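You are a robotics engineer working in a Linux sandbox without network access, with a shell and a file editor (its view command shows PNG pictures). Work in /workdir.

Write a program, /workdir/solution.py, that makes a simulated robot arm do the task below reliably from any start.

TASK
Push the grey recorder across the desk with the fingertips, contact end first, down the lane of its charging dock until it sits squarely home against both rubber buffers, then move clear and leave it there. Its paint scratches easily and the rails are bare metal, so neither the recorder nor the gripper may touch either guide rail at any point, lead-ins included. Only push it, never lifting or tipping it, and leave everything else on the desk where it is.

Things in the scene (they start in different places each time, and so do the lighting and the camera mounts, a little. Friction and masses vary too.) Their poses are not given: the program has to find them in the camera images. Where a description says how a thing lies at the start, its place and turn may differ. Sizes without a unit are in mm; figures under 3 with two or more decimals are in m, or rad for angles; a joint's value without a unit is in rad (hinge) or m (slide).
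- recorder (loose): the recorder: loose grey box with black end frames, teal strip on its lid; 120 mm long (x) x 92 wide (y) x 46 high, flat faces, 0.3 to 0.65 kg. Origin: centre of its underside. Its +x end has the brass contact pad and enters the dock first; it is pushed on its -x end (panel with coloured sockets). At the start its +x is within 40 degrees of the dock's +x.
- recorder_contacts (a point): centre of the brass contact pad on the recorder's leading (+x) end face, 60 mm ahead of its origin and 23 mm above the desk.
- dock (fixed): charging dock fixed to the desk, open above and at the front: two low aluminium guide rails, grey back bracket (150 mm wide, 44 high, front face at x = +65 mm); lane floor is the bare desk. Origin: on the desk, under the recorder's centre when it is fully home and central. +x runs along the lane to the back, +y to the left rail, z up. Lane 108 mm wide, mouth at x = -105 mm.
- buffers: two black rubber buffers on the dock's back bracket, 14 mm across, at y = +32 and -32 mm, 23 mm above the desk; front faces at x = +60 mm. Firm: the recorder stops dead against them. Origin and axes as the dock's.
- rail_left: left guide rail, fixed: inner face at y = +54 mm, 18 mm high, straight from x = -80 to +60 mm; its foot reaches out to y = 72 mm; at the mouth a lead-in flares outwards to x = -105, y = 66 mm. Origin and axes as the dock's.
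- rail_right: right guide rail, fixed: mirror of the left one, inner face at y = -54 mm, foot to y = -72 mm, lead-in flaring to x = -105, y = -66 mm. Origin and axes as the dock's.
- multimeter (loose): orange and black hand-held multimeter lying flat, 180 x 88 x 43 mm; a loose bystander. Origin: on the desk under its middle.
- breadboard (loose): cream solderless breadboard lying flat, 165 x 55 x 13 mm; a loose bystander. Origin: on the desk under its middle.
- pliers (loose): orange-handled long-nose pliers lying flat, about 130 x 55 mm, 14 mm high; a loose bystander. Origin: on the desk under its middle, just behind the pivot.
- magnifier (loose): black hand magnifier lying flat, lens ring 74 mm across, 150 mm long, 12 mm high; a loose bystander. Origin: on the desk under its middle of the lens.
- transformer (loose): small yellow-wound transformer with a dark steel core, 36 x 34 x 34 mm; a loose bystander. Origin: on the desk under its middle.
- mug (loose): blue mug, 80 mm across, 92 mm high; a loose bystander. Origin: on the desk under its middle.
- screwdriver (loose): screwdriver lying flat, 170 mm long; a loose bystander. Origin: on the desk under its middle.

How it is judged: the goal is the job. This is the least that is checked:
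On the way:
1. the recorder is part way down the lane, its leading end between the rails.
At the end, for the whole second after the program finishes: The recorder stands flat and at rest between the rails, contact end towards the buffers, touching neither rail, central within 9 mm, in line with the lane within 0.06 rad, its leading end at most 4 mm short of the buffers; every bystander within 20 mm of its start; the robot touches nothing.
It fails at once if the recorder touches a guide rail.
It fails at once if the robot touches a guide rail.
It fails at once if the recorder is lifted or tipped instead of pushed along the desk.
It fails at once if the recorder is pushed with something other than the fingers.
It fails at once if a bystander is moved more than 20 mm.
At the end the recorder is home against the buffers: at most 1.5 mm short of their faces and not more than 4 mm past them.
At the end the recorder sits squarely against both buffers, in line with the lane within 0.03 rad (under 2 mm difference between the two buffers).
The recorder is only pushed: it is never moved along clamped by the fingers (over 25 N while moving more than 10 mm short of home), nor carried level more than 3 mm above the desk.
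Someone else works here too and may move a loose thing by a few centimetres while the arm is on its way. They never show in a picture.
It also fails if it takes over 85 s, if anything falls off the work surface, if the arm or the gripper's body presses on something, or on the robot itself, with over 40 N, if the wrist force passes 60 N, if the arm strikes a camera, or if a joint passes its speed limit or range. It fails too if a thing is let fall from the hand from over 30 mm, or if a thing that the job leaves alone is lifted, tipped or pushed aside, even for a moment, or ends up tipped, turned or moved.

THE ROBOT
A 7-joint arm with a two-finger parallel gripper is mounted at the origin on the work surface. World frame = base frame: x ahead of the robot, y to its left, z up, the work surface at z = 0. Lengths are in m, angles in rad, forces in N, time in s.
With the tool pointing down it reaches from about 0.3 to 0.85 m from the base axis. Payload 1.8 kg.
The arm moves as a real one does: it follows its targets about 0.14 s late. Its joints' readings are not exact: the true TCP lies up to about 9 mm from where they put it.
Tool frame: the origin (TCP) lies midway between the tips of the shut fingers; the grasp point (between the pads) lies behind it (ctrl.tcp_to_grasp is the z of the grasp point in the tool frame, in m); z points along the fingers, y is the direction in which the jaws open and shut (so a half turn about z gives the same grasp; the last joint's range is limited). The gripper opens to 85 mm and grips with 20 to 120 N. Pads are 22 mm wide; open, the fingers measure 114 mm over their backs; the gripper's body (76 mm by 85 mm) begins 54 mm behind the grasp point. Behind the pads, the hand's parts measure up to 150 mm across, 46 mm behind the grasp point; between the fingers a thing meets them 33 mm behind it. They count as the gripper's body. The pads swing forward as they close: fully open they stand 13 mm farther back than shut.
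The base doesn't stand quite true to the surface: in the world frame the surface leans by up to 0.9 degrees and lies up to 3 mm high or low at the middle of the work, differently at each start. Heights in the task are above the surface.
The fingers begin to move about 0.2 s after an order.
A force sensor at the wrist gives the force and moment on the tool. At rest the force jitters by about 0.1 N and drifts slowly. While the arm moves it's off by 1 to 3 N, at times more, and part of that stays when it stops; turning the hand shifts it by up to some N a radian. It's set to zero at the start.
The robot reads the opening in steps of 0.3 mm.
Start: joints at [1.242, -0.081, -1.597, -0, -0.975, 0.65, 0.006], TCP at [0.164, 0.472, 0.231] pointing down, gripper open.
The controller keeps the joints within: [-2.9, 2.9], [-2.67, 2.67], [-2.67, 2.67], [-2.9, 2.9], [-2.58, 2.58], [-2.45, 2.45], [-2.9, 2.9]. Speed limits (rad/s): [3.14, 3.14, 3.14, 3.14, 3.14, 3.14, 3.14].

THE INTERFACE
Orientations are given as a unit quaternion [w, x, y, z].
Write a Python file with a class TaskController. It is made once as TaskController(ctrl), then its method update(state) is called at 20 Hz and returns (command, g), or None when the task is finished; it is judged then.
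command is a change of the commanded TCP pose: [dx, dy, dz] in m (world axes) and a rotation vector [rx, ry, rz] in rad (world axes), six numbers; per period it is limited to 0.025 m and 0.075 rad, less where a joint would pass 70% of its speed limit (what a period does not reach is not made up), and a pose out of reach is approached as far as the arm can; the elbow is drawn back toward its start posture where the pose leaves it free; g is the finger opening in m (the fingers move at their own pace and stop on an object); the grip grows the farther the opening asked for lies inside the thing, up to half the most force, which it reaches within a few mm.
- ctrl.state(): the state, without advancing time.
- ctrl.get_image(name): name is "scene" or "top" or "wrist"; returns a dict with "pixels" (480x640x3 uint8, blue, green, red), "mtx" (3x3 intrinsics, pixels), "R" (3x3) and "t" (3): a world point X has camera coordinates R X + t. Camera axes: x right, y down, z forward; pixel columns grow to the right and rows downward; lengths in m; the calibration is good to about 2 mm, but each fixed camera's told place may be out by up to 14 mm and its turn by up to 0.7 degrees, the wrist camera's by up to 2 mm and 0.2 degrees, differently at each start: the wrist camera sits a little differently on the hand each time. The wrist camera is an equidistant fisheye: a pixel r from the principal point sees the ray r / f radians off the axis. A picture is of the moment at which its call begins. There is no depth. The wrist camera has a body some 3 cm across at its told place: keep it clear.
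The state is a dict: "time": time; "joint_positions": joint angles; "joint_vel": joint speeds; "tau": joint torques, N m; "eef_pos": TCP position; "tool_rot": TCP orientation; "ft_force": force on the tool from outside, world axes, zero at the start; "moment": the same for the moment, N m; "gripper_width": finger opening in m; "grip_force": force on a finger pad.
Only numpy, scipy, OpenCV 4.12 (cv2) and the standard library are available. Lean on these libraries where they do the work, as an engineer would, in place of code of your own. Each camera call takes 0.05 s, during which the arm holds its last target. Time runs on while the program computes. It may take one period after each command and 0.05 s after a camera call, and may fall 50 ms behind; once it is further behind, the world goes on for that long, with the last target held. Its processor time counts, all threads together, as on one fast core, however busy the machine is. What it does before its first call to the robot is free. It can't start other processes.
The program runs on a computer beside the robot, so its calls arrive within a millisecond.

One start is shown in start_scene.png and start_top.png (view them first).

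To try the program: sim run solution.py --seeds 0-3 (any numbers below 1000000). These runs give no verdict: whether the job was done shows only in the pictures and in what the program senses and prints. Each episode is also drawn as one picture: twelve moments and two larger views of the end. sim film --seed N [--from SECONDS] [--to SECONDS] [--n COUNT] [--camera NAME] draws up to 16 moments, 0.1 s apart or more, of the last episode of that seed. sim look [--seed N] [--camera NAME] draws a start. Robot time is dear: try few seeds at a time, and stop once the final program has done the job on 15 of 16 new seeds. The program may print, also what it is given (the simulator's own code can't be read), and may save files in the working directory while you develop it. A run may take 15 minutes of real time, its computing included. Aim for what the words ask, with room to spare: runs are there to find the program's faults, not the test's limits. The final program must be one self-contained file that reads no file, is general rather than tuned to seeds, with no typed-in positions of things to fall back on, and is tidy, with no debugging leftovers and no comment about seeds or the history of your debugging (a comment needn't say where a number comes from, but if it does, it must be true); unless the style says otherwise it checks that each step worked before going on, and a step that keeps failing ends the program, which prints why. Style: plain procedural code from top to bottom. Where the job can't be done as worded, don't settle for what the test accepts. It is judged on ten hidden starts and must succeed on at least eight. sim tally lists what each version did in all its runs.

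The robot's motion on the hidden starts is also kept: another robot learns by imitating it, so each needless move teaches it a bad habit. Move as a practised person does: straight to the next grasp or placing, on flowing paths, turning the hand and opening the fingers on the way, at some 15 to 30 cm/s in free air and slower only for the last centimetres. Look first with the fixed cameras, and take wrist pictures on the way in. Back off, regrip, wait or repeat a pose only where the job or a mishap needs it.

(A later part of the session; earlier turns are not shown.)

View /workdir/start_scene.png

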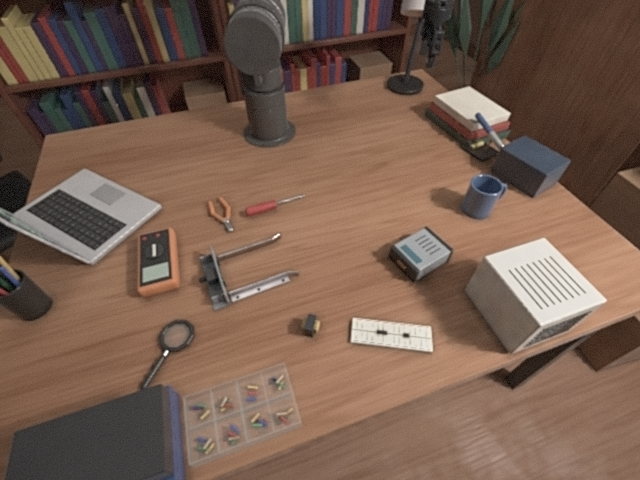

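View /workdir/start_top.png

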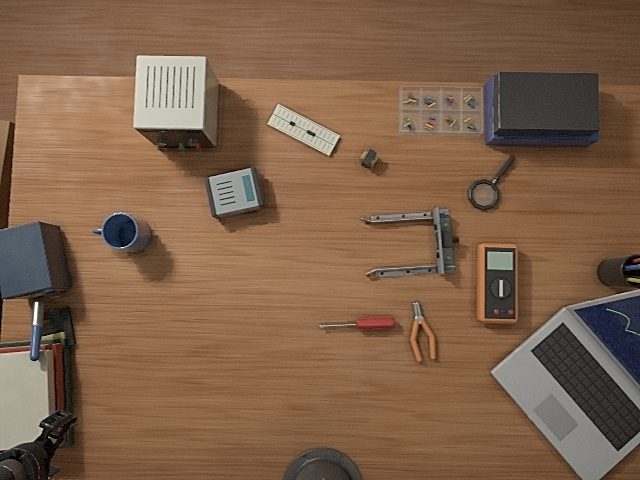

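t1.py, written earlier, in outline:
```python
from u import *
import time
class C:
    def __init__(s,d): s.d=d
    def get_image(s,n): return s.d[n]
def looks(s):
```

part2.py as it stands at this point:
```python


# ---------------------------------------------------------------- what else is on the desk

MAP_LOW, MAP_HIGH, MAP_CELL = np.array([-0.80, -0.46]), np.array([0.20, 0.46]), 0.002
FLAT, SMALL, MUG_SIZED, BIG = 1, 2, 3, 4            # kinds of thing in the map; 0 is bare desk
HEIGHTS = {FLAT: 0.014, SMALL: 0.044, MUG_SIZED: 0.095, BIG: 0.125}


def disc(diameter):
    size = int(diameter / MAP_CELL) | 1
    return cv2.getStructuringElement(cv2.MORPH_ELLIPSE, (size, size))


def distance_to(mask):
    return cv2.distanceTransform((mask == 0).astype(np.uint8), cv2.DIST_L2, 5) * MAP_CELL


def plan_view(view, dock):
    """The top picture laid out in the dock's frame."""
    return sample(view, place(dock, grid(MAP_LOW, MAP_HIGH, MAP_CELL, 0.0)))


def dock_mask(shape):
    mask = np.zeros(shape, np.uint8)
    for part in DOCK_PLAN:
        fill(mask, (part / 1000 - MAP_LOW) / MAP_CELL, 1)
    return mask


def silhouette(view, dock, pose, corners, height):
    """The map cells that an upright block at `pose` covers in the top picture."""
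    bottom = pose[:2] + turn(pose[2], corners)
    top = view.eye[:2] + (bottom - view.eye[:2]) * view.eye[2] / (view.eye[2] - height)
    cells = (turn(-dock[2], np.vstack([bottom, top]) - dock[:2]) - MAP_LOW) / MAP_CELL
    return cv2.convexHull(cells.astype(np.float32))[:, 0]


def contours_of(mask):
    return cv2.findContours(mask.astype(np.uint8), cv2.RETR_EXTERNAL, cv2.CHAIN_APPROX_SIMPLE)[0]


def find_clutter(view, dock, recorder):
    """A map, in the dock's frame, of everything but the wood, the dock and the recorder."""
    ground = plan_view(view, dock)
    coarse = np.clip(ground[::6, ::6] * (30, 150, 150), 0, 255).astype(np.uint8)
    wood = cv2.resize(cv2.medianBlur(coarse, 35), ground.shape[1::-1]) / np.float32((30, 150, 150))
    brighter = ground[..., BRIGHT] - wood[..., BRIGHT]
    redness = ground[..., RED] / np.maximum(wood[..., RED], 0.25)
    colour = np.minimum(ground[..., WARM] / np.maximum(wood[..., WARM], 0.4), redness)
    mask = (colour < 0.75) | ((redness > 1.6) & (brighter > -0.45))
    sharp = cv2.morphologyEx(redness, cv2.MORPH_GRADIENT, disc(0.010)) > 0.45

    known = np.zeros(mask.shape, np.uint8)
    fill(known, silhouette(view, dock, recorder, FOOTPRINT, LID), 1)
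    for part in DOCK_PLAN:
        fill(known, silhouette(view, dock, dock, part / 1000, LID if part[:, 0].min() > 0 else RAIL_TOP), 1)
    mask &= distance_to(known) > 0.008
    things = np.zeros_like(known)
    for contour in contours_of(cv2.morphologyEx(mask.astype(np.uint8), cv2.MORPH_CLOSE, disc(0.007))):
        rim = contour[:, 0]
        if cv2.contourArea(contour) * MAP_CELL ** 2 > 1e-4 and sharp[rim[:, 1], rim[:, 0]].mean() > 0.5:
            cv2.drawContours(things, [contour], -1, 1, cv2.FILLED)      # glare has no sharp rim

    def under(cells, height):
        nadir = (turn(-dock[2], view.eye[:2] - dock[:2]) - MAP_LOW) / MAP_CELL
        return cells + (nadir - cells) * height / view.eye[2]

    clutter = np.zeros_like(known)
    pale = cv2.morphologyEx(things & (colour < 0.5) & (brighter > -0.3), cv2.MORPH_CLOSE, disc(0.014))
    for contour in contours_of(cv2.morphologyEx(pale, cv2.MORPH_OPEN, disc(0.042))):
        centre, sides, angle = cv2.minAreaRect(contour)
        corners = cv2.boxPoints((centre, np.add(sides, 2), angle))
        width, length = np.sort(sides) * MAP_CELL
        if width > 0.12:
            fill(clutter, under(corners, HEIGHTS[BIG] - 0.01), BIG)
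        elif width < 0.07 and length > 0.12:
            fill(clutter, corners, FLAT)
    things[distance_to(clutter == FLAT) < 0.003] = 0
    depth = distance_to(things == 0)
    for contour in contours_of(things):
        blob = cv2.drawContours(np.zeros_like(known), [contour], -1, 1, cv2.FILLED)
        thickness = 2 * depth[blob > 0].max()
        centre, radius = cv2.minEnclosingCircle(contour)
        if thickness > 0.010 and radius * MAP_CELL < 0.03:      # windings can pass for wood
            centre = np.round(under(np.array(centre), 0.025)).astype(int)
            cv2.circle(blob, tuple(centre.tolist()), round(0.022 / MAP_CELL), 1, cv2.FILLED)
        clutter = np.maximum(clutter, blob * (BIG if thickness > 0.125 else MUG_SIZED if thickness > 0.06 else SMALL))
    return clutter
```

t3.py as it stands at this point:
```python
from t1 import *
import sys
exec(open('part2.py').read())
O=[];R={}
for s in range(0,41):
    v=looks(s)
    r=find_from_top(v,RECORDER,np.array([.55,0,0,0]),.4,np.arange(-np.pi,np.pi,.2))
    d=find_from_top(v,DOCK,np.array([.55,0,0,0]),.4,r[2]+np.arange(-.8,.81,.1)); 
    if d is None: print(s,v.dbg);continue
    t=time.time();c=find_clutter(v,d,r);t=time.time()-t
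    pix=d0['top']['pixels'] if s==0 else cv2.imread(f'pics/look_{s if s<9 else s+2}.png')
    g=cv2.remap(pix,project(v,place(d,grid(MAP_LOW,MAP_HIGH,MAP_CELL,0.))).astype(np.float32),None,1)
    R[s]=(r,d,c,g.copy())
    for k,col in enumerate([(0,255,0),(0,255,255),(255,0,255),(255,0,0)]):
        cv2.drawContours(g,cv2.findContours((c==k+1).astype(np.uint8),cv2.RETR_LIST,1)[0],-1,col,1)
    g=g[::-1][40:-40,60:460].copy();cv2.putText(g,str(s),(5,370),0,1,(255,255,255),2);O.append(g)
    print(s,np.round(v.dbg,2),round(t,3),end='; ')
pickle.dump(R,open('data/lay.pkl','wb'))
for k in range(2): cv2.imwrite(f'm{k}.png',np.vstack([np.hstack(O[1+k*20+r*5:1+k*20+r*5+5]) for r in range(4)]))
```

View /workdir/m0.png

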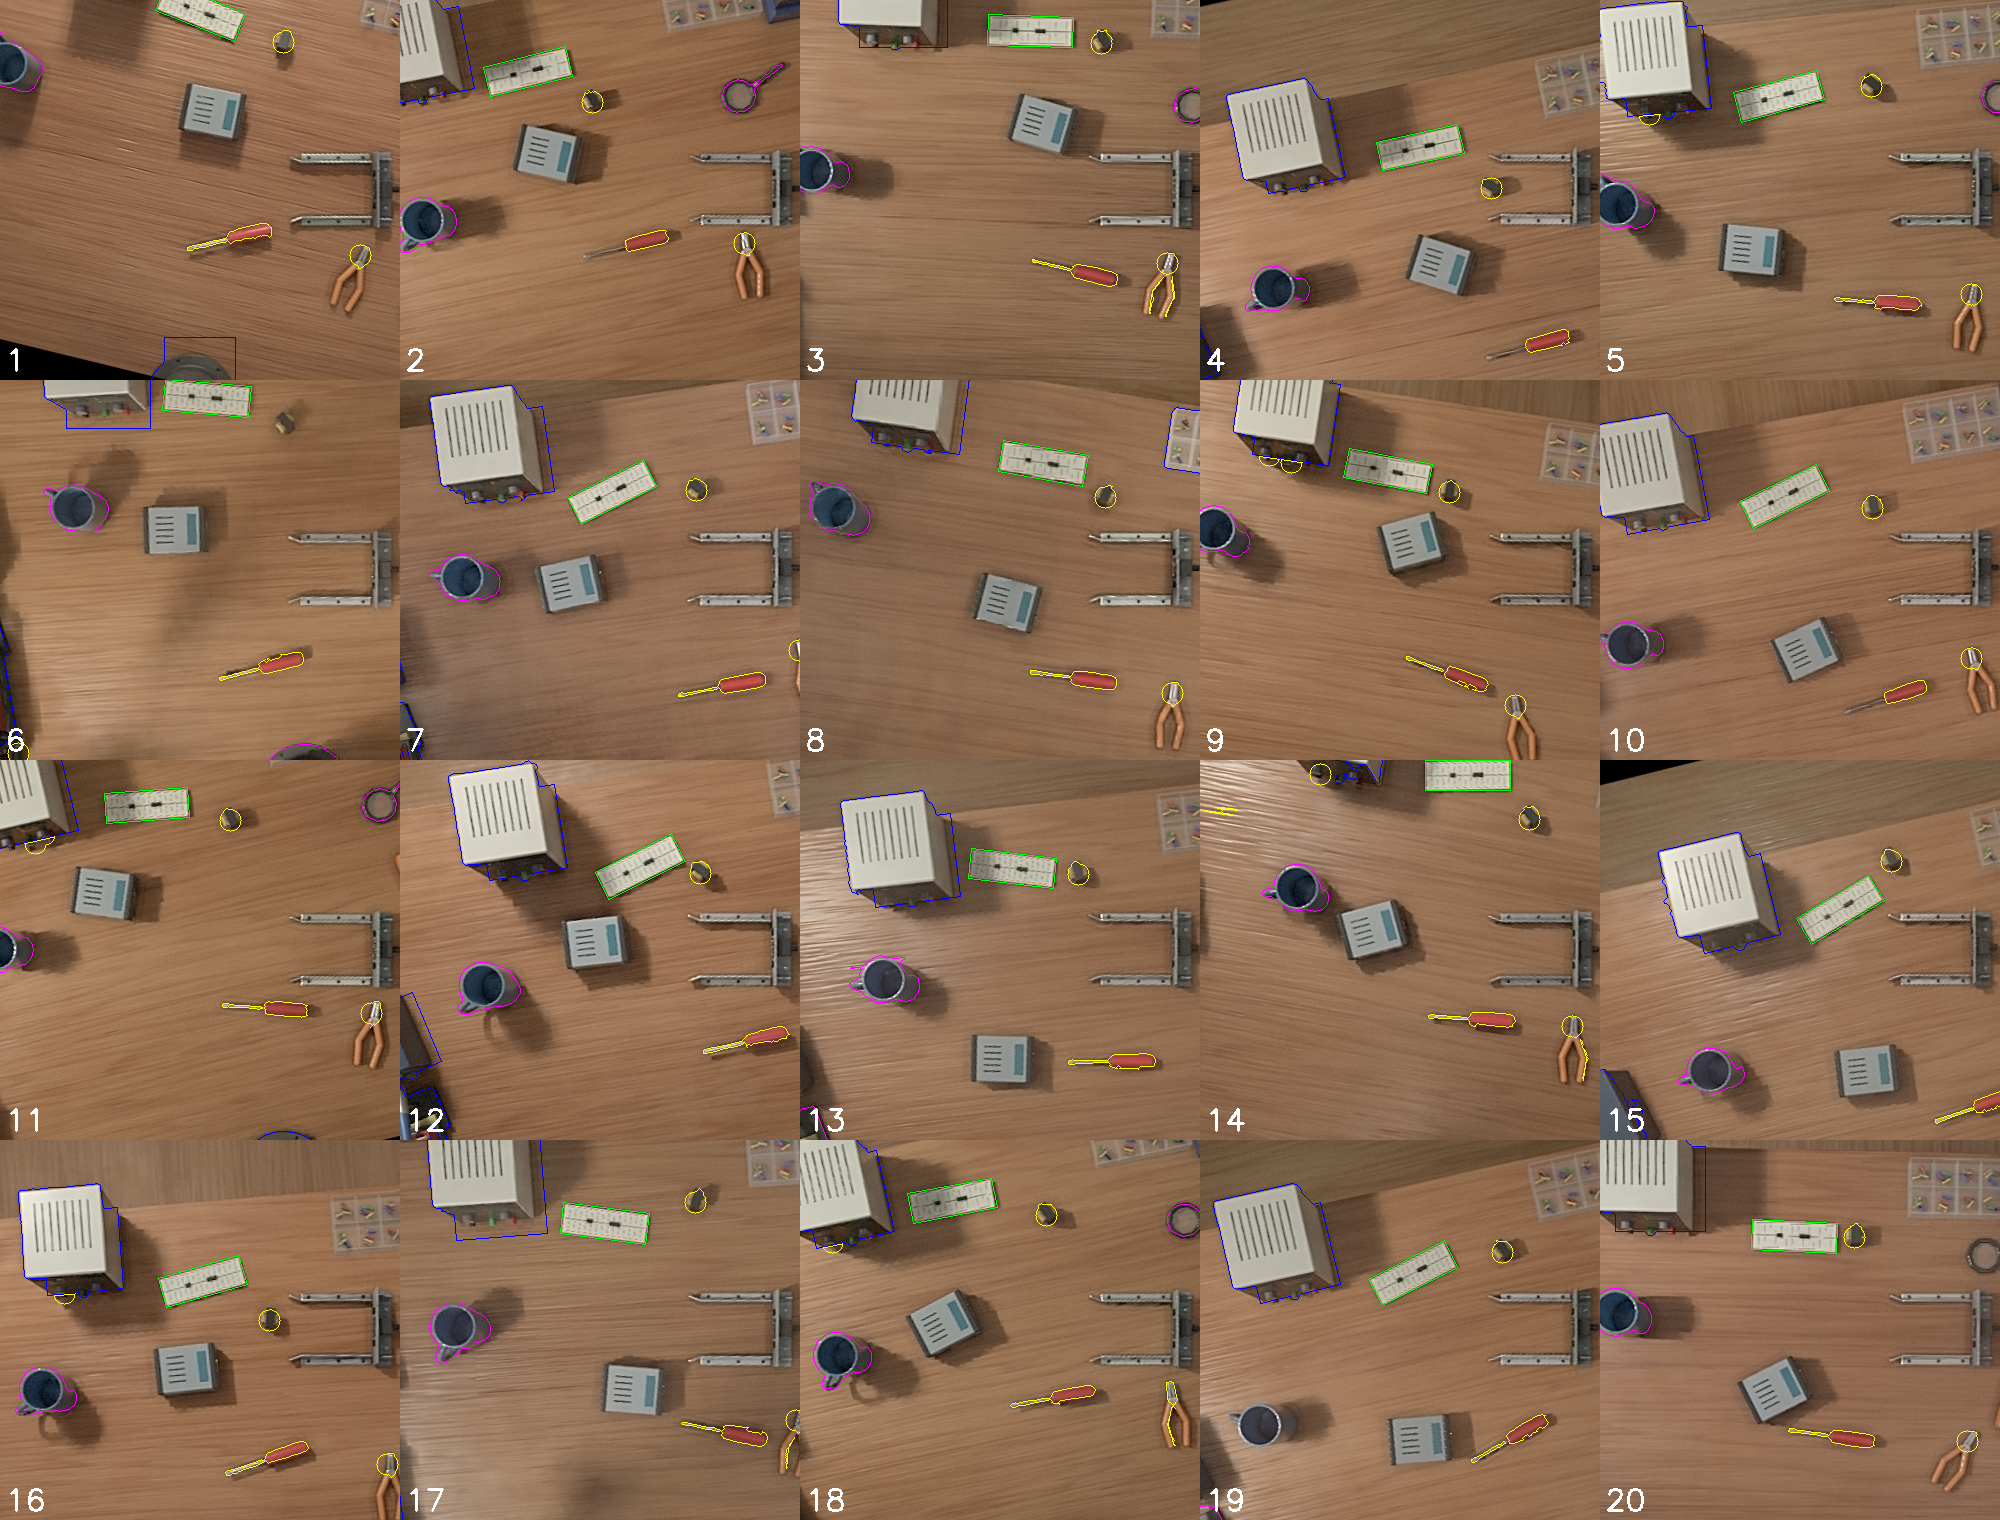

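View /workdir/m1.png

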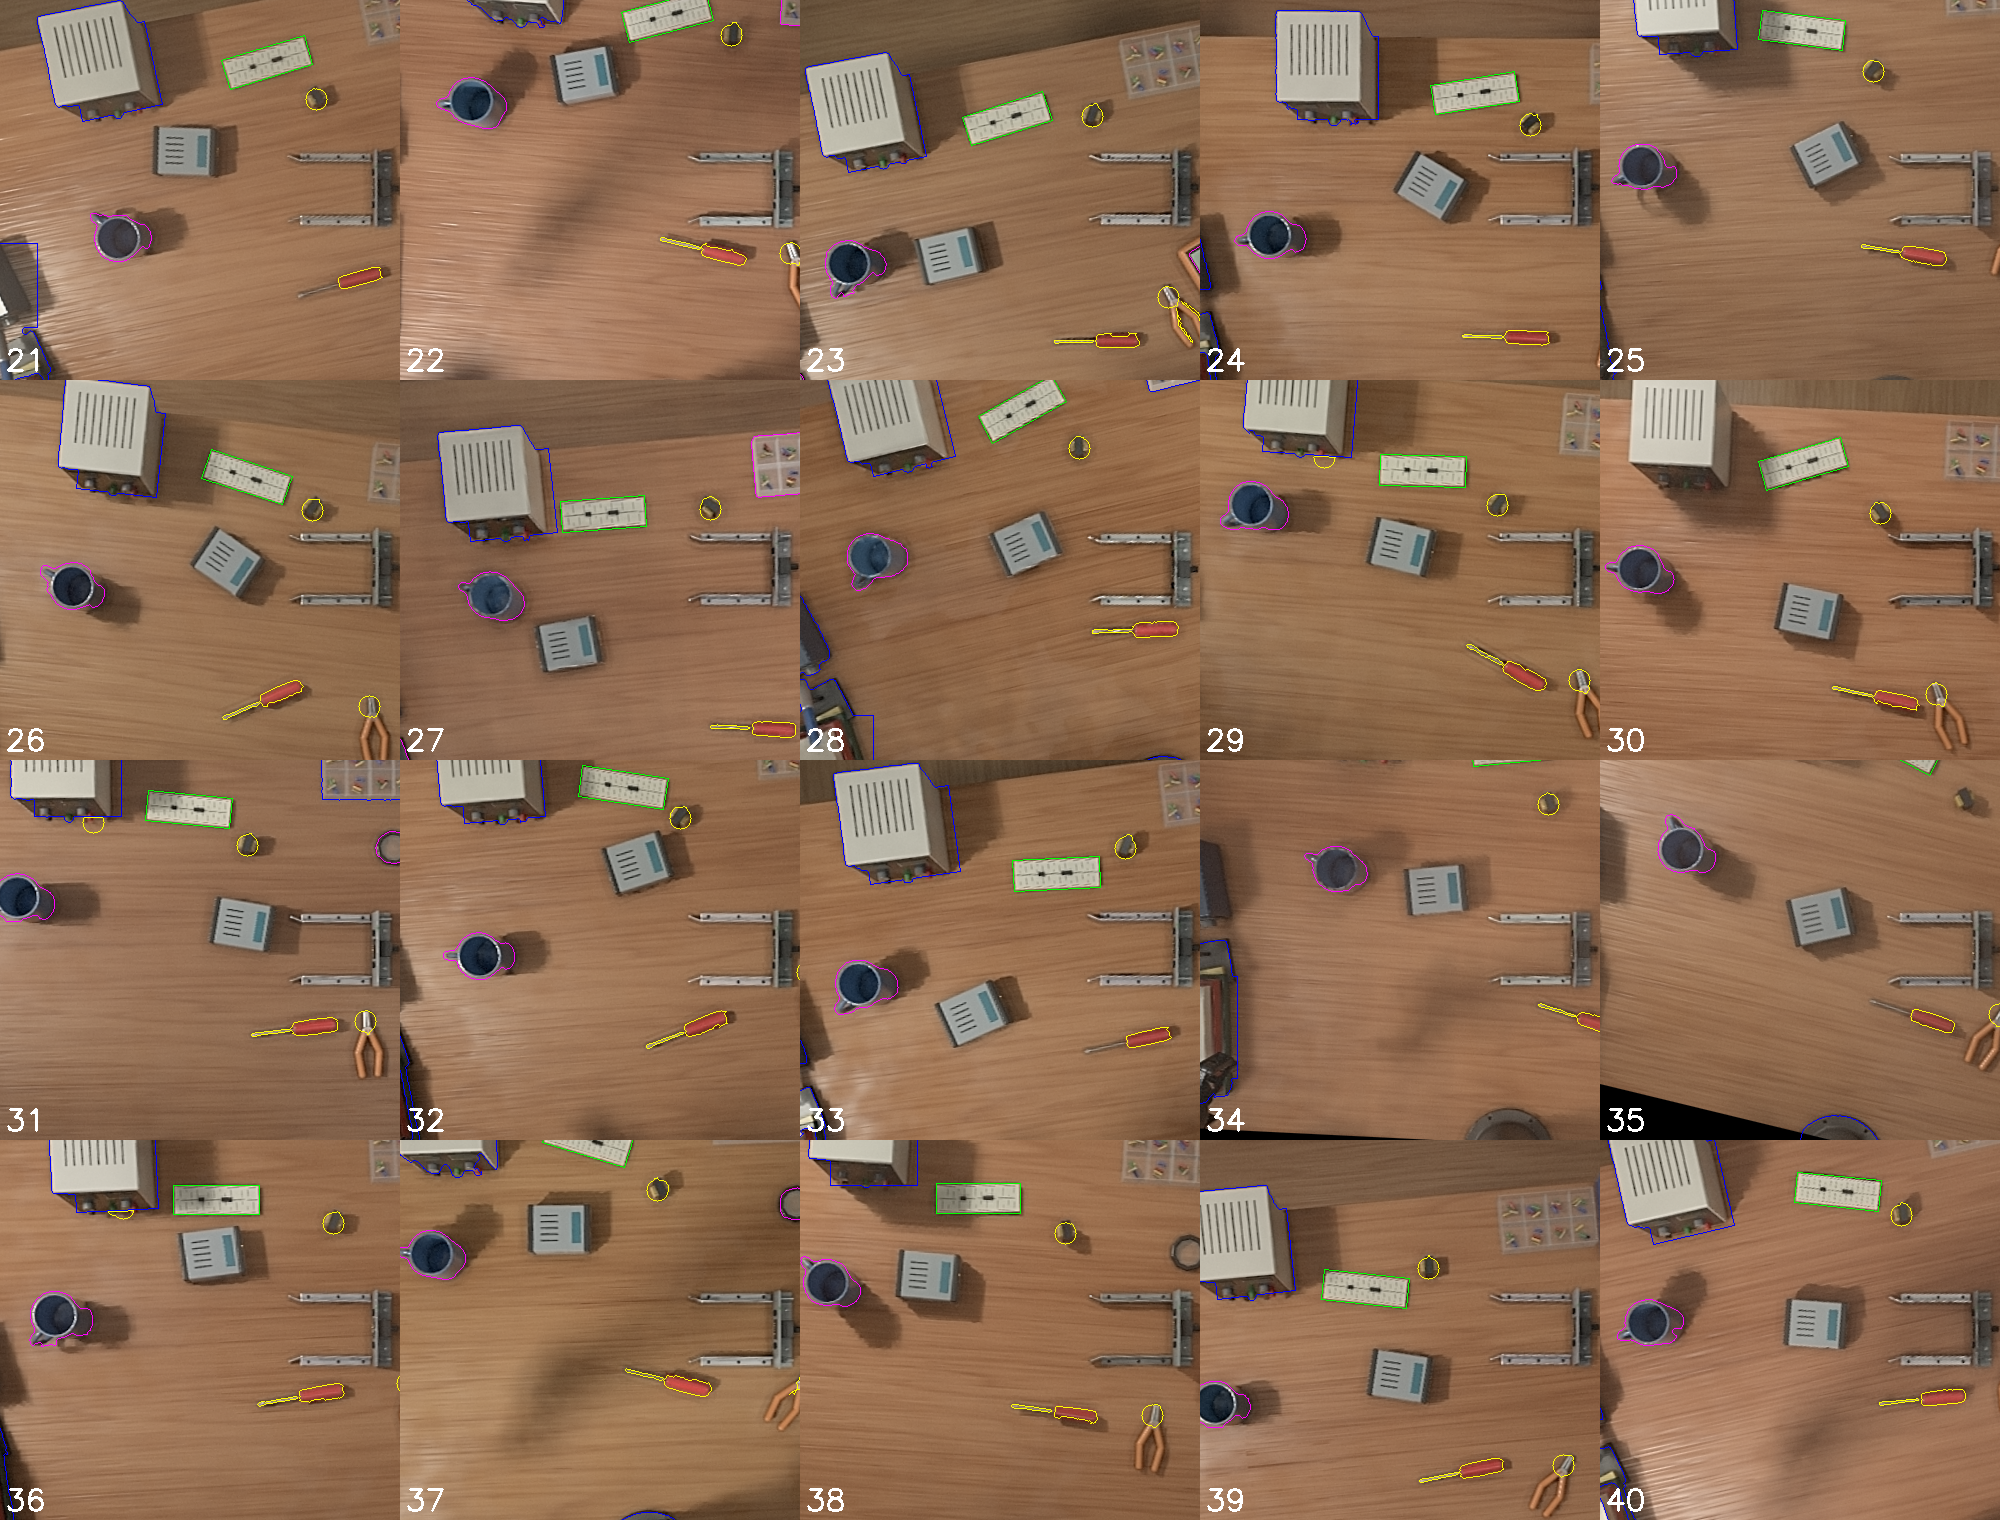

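```bash
cd /workdir; python3 - <<'E'
s=open('part2.py').read()
s=s.replace('''    mask = (colour < 0.75) | ((redness > 1.6) & (brighter > -0.45))
    sharp = cv2.morphologyEx(redness, cv2.MORPH_GRADIENT, disc(0.010)) > 0.45
''','''    # Glare pales the wood smoothly, so a faint difference counts only against its surroundings.
    surroundings = cv2.morphologyEx(np.minimum(colour, 1), cv2.MORPH_CLOSE, np.ones((15, 15), np.uint8))
    sure = ((colour < 0.35) | ((colour < 0.72) & (brighter < -0.15))
            | ((redness > 1.9) & (brighter > -0.45)))
    mask = sure | (colour < 0.79 * surroundings) | ((redness > 1.45) & (brighter > -0.2))
''')
s=s.replace('''    for contour in contours_of(cv2.morphologyEx(mask.astype(np.uint8), cv2.MORPH_CLOSE, disc(0.007))):
        rim = contour[:, 0]
        if cv2.contourArea(contour) * MAP_CELL ** 2 > 1e-4 and sharp[rim[:, 1], rim[:, 0]].mean() > 0.5:
            cv2.drawContours(things, [contour], -1, 1, cv2.FILLED)      # glare has no sharp rim
''','''    count, labels = cv2.connectedComponents(cv2.morphologyEx(mask.astype(np.uint8), cv2.MORPH_CLOSE, disc(0.010)))
    real = np.bincount(labels[sure & mask], minlength=count) >= 10
    cv2.drawContours(things, contours_of(real[labels] & (labels > 0)), -1, 1, cv2.FILLED)
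''')
open('part2.py','w').write(s)
E
python3 t3.py >/dev/null; python3 -c "
import cv2,numpy as np
cv2.imwrite('m.png',cv2.resize(np.vstack([cv2.imread('m0.png'),cv2.imread('m1.png')]),None,fx=.8,fy=.8,interpolation=cv2.INTER_AREA))"
cat > part3.py <<'E'


# ---------------------------------------------------------------- planning (in the dock's frame)

OPENING = 0.064         # the two fingertips then bear about 36 mm either side of the hand's middle
TIP_EDGE = np.array([0.011, 0.0, -0.006])   # the pads' leading edge in the tool frame at that opening
PUSH_HEIGHT = 0.030
UPRIGHT, LEANING = 0.08, 0.60               # leaning back lets the wrist camera see the rails ahead
LEAN_PER_METRE = 4.0
STANDOFF = 0.012
GATE = np.array([-0.160, 0.0, 0.0])         # from here on the push is straight

# The face pushed on: direction of the push in the recorder's frame, the face's distance from
# the centre, and whether the wrist camera leads (the last joint cannot always turn that far).
FACES = {"rear": (0.0, HALF_LENGTH, True),
         "right": (np.pi / 2, HALF_WIDTH, True),
         "left": (-np.pi / 2, HALF_WIDTH, False),
         "front": (np.pi, HALF_LENGTH, False)}

# Balls that cover the hand, as tool x, y, z and radius; the last one is the wrist camera.
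HAND = np.array([(0, side * y, z, r) for side in (-1, 1) for y, z, r in
                 [(0.036, -0.016, 0.012), (0.040, -0.038, 0.015), (0.048, -0.068, 0.021), (0.040, -0.092, 0.025)]]
                + [(0, 0, -0.108, 0.044), (0, 0, -0.160, 0.046), (0, 0, -0.220, 0.055), (0.084, -0.015, -0.143, 0.025)])
RIM = np.concatenate([np.linspace(a, b, 8, endpoint=False) for a, b in zip(FOOTPRINT, np.roll(FOOTPRINT, -1, 0))])


def signed_distance(mask):
    return distance_to(mask) - distance_to(mask == 0) if mask.any() else np.ones(mask.shape, np.float32)


def make_chart(clutter):
    """Distance maps: to the dock, to any other thing, and to the things of each height."""
    dock = dock_mask(clutter.shape)
    by_height = [(height, distance_to(clutter == kind)) for kind, height in HEIGHTS.items() if (clutter == kind).any()]
    return SimpleNamespace(dock=signed_distance(dock), things=signed_distance(clutter),
                           by_height=by_height + [(RAIL_TOP + 0.004, distance_to(dock))])


def read_map(field, xy):
    cells = ((xy - MAP_LOW) / MAP_CELL).astype(np.float32).reshape(len(xy), -1, 2)
    return cv2.remap(field, cells, None, cv2.INTER_LINEAR, borderMode=cv2.BORDER_REPLICATE).reshape(xy.shape[:-1])


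def hand_gap(chart, xy, yaw, z, tilt, leads):
    """The least distance from the hand to anything charted, for arrays of hand poses."""
    side = 1 if leads else -1
    out, back = side * HAND[:, 0] - TIP_EDGE[0], TIP_EDGE[2] - HAND[:, 2]
    cos, sin = np.cos(tilt)[..., None], np.sin(tilt)[..., None]
    ahead, up = out * cos - back * sin, out * sin + back * cos + z
    balls = xy[..., None, :] + turn(yaw[..., None], np.stack(np.broadcast_arrays(ahead, -side * HAND[:, 1]), -1))
    gaps = [np.hypot(read_map(field, balls), np.maximum(up - height, 0)) for height, field in chart.by_height]
    return (np.min(gaps, 0) - HAND[:, 3]).min(-1)


def curve(start, end, bends, count):
    """Smooth paths from start to end poses, bowed sideways and in yaw: (paths, count, 3)."""
    u = np.linspace(0, 1, count)
    chord = end - start
    length = np.hypot(chord[:, 0], chord[:, 1])[:, None]
    shapes = u * (1 - u) * np.array([u ** 0, 2 * u - 1])
    path = start[:, None] + chord[:, None] * u[:, None]
    path[..., :2] += (bends[:, :2] @ shapes)[..., None] * turn(np.pi / 2, chord[:, None, :2])
    path[..., 2] += (bends[:, 2:] @ shapes) * length / 0.1
    return path


def strides(path, face):
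    """Each stride of a path as (forward, sideways, turn), seen from the pushing hand."""
    step = np.diff(path, axis=-2)
    local = turn(-(path[..., 1:, 2] - step[..., 2] / 2 + FACES[face][0]), step[..., :2])
    return local[..., 0], local[..., 1], step[..., 2]


def tilt_along(face, first_tilt, travelled):
    most = LEANING if face == "rear" else UPRIGHT
    return np.minimum(most, first_tilt + LEAN_PER_METRE * travelled)


def lay_out(start, faces, genes, count):
    """The pushes that the optimiser's numbers stand for, as (face, paths, first tilts)."""
    pushes, here = [], np.tile(start, (len(genes), 1))
    for index, face in enumerate(faces):
        own = genes[:, 7 * index:7 * index + 7]
        if index == len(faces) - 1:
            end, tilt = np.tile(GATE, (len(genes), 1)), own[:, 4]
        else:
            length, slant, swing = own[:, 4:].T
            heading = here[:, 2] + FACES[face][0] + slant + swing * length / 0.2
            end = here + np.c_[length * np.cos(heading), length * np.sin(heading), swing * length / 0.1]
            tilt = np.full(len(genes), UPRIGHT)
        pushes.append((face, curve(here, end, own[:, :4], count), tilt))
        here = end
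    return pushes


def assess(chart, pushes):
    """(cost, shortfall) of candidate plans; a shortfall of zero means the plan can be pushed.

    The recorder stays put on both fingertips while the push keeps inside their friction cone
    and its line passes between them. Resting on its corners, it resists a turn with a moment
    of depth**2 per unit of curvature and push force.
    """
    cost, shortfall = 0.0, 0.0
    for face, path, first_tilt in pushes:
        direction, depth, leads = FACES[face]
        forward, sideways, swing = strides(path, face)
        lever = depth ** 2 * swing + depth * sideways
        needed = np.maximum(np.abs(sideways) / PLAN_SLANT, np.abs(lever) / PLAN_LEVER)
        strain = np.minimum(needed / np.maximum(forward, 1e-5), 1.5)
        rim = path[..., None, :2] + turn(path[..., 2:], RIM)
        to_dock, to_things = read_map(chart.dock, rim).min(-1), read_map(chart.things, rim).min(-1)
        back = np.full(path.shape[1], depth)
        back[0] += STANDOFF / 2
        yaw = path[..., 2] + direction
        travelled = np.cumsum(np.c_[0 * first_tilt, np.abs(forward)], 1)
        to_hand = hand_gap(chart, path[..., :2] - turn(yaw, np.c_[back, 0 * back]), yaw, PUSH_HEIGHT,
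                           tilt_along(face, first_tilt[:, None], travelled), leads)
        shortfall = shortfall + np.maximum(needed - forward, 0).sum(1)
        for gap, least, liked in ((to_dock, 0.009, 0.022), (to_things, 0.004, 0.025), (to_hand, 0.003, 0.020)):
            if face == pushes[0][0] and gap is not to_hand:     # it cannot help where it starts
                least = np.minimum(least, np.maximum(gap[:, :1] - 0.001, 0))
            shortfall = shortfall + np.maximum(least - gap.min(1, keepdims=True), 0)[:, 0]
            cost = cost + 0.25 * (np.maximum(1 - gap / liked, 0) ** 2).mean(1)
        cost = cost + np.hypot(forward, sideways).sum(1) + np.abs(swing).sum(1) * 0.04 + 0.08 * (strain ** 2).mean(1)
    cost = cost + 0.04 * (LEANING - first_tilt) + 0.04 * strain[:, -2:].mean(1) ** 2
    return cost, shortfall


PLAN_SLANT, PLAN_LEVER = 0.36, 0.027


def optimise(chart, start, faces):
    """The best plan that pushes on these faces in turn: (cost, shortfall, pushes)."""
    bends = [(-1.0, 1.0), (-0.7, 0.7), (-1.5, 1.5), (-1.2, 1.2)]
    bounds = (bends + [(0.015, 0.30), (-0.4, 0.4), (-1.5, 1.5)]) * (len(faces) - 1) + bends + [(UPRIGHT, LEANING)]

    def objective(genes):
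        cost, shortfall = assess(chart, lay_out(start, faces, genes.T, 13))
        return cost + 30 * shortfall

    random = np.random.default_rng(0)
    low, high = np.array(bounds).T
    first = random.uniform(low, high, (24 + 24 * len(faces), len(bounds)))
    first[:, np.arange(len(bounds)) % 7 < 4] *= 0.25
    genes = differential_evolution(objective, bounds, init=first, maxiter=15 + 25 * len(faces), mutation=(0.4, 0.9),
                                   recombination=0.9, tol=0.01, polish=False, vectorized=True,
                                   updating="deferred", rng=random).x[None]
    cost, shortfall = assess(chart, lay_out(start, faces, genes, 13))
    return cost[0], shortfall[0], [SimpleNamespace(face=face, path=path[0], tilt=tilt[0])
                                   for face, path, tilt in lay_out(start, faces, genes, 60)]
E
cat > t5.py <<'E'
from t1 import *
exec(open('part2.py').read());exec(open('part3.py').read())
R=pickle.load(open('data/lay.pkl','rb'))
for s,(r,d,c,g) in R.items():
    ch=make_chart(c);q=relative(d,r);print(s,q.round(3),end=' ')
    for lev in ([['rear']],[['left','rear'],['right','rear']],[['front','rear'],['rear','left','rear'],['rear','right','rear'],['left','right','rear'],['right','left','rear'],['front','left','rear'],['front','right','rear'],['left','front','rear'],['right','front','rear']]):
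        ok=False
        for f in lev:
            t=time.time();co,sh_,p=optimise(ch,q,f);print('|',''.join(x[:2] for x in f),'%.2f %.1f (%.2fs)'%(co,sh_*1000,time.time()-t),end=' ');ok|=sh_<.001
        if ok:break
    print()
E
python3 t5.py
```

View /workdir/m.png

```text
0 [-0.384  0.16   0.285] | re 0.50 8.0 (0.06s) | lere 0.36 0.0 (0.09s) | rire 0.52 0.0 (0.20s) 
1 [-0.254  0.151 -0.199] | re 0.44 118.7 (0.04s) | lere 0.26 0.0 (0.19s) | rire 0.56 0.2 (0.27s) 
2 [-0.38   0.067 -0.217] | re 0.25 0.0 (0.02s) 
3 [-0.195  0.124 -0.289] | re 0.52 200.8 (0.04s) | lere 0.19 0.0 (0.15s) | rire 0.68 34.5 (0.32s) 
4 [-0.196 -0.154 -0.309] | re 0.62 359.4 (0.03s) | lere 0.81 34.3 (0.27s) | rire 0.52 23.6 (0.13s) | frre 0.57 23.6 (0.14s) | relere 0.91 41.2 (0.76s) | rerire 0.55 23.6 (0.34s) | lerire 0.52 23.6 (0.41s) | rilere 0.58 23.6 (0.25s) | frlere 0.62 23.6 (0.43s) | frrire 0.50 23.6 (0.32s) | lefrre 0.63 23.6 (0.42s) | rifrre 0.52 23.6 (0.32s) 
5 [-0.37  -0.122 -0.101] | re 0.38 0.0 (0.04s) 
6 [-0.323  0.077  0.025] | re 0.30 0.0 (0.04s) 
7 [-0.332 -0.032  0.218] | re 0.20 0.0 (0.01s) 
8 [-0.262 -0.069 -0.255] | re 0.33 88.6 (0.04s) | lere 0.45 0.0 (0.29s) | rire 0.17 0.0 (0.15s) 
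9 [-0.256  0.049  0.268] | re 0.32 60.0 (0.03s) | lere 0.15 0.0 (0.16s) | rire 0.42 0.0 (0.25s) 
10 [-0.263 -0.162  0.43 ] | re 0.46 38.1 (0.05s) | lere 0.49 0.0 (0.25s) | rire 0.31 0.0 (0.12s) 
11 [-0.466  0.107 -0.143] | re 0.36 0.0 (0.02s) 
12 [-0.281  0.01   0.12 ] | re 0.14 0.0 (0.03s) 
13 [-0.27  -0.218 -0.022] | re 0.56 204.5 (0.04s) | lere 0.64 0.0 (0.24s) | rire 0.31 0.0 (0.18s) 
14 [-0.328  0.035  0.267] | re 0.28 0.0 (0.04s) 
15 [-0.141 -0.243  0.114] | re 0.67 456.6 (0.05s) | lere 0.92 63.5 (0.32s) | rire 0.67 16.8 (0.15s) | frre 0.84 26.5 (0.15s) | relere 1.00 70.4 (0.81s) | rerire 0.75 16.8 (0.36s) | lerire 0.70 16.9 (0.43s) | rilere 0.82 17.8 (0.54s) | frlere 0.84 26.5 (0.44s) | frrire 0.70 16.8 (0.42s) | lefrre 0.82 26.5 (0.53s) | rifrre 0.81 26.5 (0.32s) 
16 [-0.304 -0.083  0.109] | re 0.44 18.5 (0.03s) | lere 0.47 17.3 (0.15s) | rire 0.45 18.1 (0.13s) | frre 0.48 16.7 (0.13s) | relere 0.54 17.5 (0.32s) | rerire 0.44 18.3 (0.29s) | lerire 0.50 17.1 (0.23s) | rilere 0.47 17.4 (0.37s) | frlere 0.53 16.4 (0.34s) | frrire 0.44 17.0 (0.17s) | lefrre 0.65 12.4 (0.29s) | rifrre 0.42 17.0 (0.30s) 
17 [-0.213 -0.12  -0.077] | re 0.44 216.0 (0.03s) | lere 0.71 10.1 (0.38s) | rire 0.17 0.0 (0.16s) 
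18 [-0.387  0.008  0.476] | re 0.30 0.0 (0.03s) 
19 [-0.235 -0.219  0.075] | re 0.55 251.8 (0.03s) | lere 0.78 0.0 (0.23s) | rire 0.29 0.0 (0.13s) 
20 [-0.327 -0.122  0.46 ] | re 0.28 0.0 (0.03s) 
21 [-0.301  0.071 -0.037] | re 0.29 0.0 (0.04s) 
22 [-0.306  0.222  0.176] | re 0.56 172.8 (0.05s) | lere 0.35 0.0 (0.16s) | rire 0.91 28.0 (0.20s) 
23 [-0.373 -0.136  0.23 ] | re 0.36 0.0 (0.03s) 
24 [-0.213 -0.001 -0.539] | re 0.26 35.7 (0.04s) | lere 0.33 0.0 (0.25s) | rire 0.14 0.0 (0.22s) 
25 [-0.224  0.066  0.456] | re 0.32 162.3 (0.02s) | lere 0.14 0.0 (0.15s) | rire 0.62 0.9 (0.39s) 
26 [-0.223  0.006 -0.598] | re 0.26 20.8 (0.05s) | lere 0.26 0.0 (0.22s) | rire 0.15 0.0 (0.22s) 
27 [-0.335 -0.152  0.193] | re 0.39 0.0 (0.04s) 
28 [-0.223  0.049  0.413] | re 0.30 121.8 (0.01s) | lere 0.13 0.0 (0.12s) | rire 0.59 0.0 (0.34s) 
29 [-0.276  0.04  -0.232] | re 0.15 0.0 (0.03s) 
30 [-0.26  -0.087 -0.204] | re 0.36 114.2 (0.04s) | lere 0.50 0.0 (0.23s) | rire 0.19 0.0 (0.13s) 
31 [-0.195  0.047 -0.169] | re 0.34 64.4 (0.02s) | lere 0.10 0.0 (0.17s) | rire 0.45 67.3 (0.23s) 
32 [-0.202  0.165  0.31 ] | re 0.51 336.2 (0.04s) | lere 0.21 0.0 (0.20s) | rire 1.51 76.2 (0.22s) 
33 [-0.327 -0.13   0.417] | re 0.30 0.0 (0.03s) 
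34 [-0.202  0.116  0.094] | re 0.43 227.4 (0.03s) | lere 0.16 0.0 (0.17s) | rire 0.74 16.6 (0.29s) 
35 [-0.234  0.063  0.217] | re 0.31 108.4 (0.02s) | lere 0.14 0.0 (0.19s) | rire 0.55 0.3 (0.33s) 
36 [-0.251  0.144  0.131] | re 0.44 203.2 (0.03s) | lere 0.23 0.0 (0.14s) | rire 1.53 67.8 (0.21s) 
37 [-0.359  0.196  0.004] | re 0.48 4.9 (0.08s) | lere 0.38 0.0 (0.10s) | rire 0.56 0.0 (0.17s) 
38 [-0.419  0.101 -0.084] | re 0.34 0.0 (0.02s) 
39 [-0.278 -0.098 -0.147] | re 0.37 88.4 (0.05s) | lere 0.47 0.0 (0.28s) | rire 0.24 0.0 (0.13s) 
40 [-0.245  0.009 -0.077] | re 0.09 0.0 (0.03s)
```

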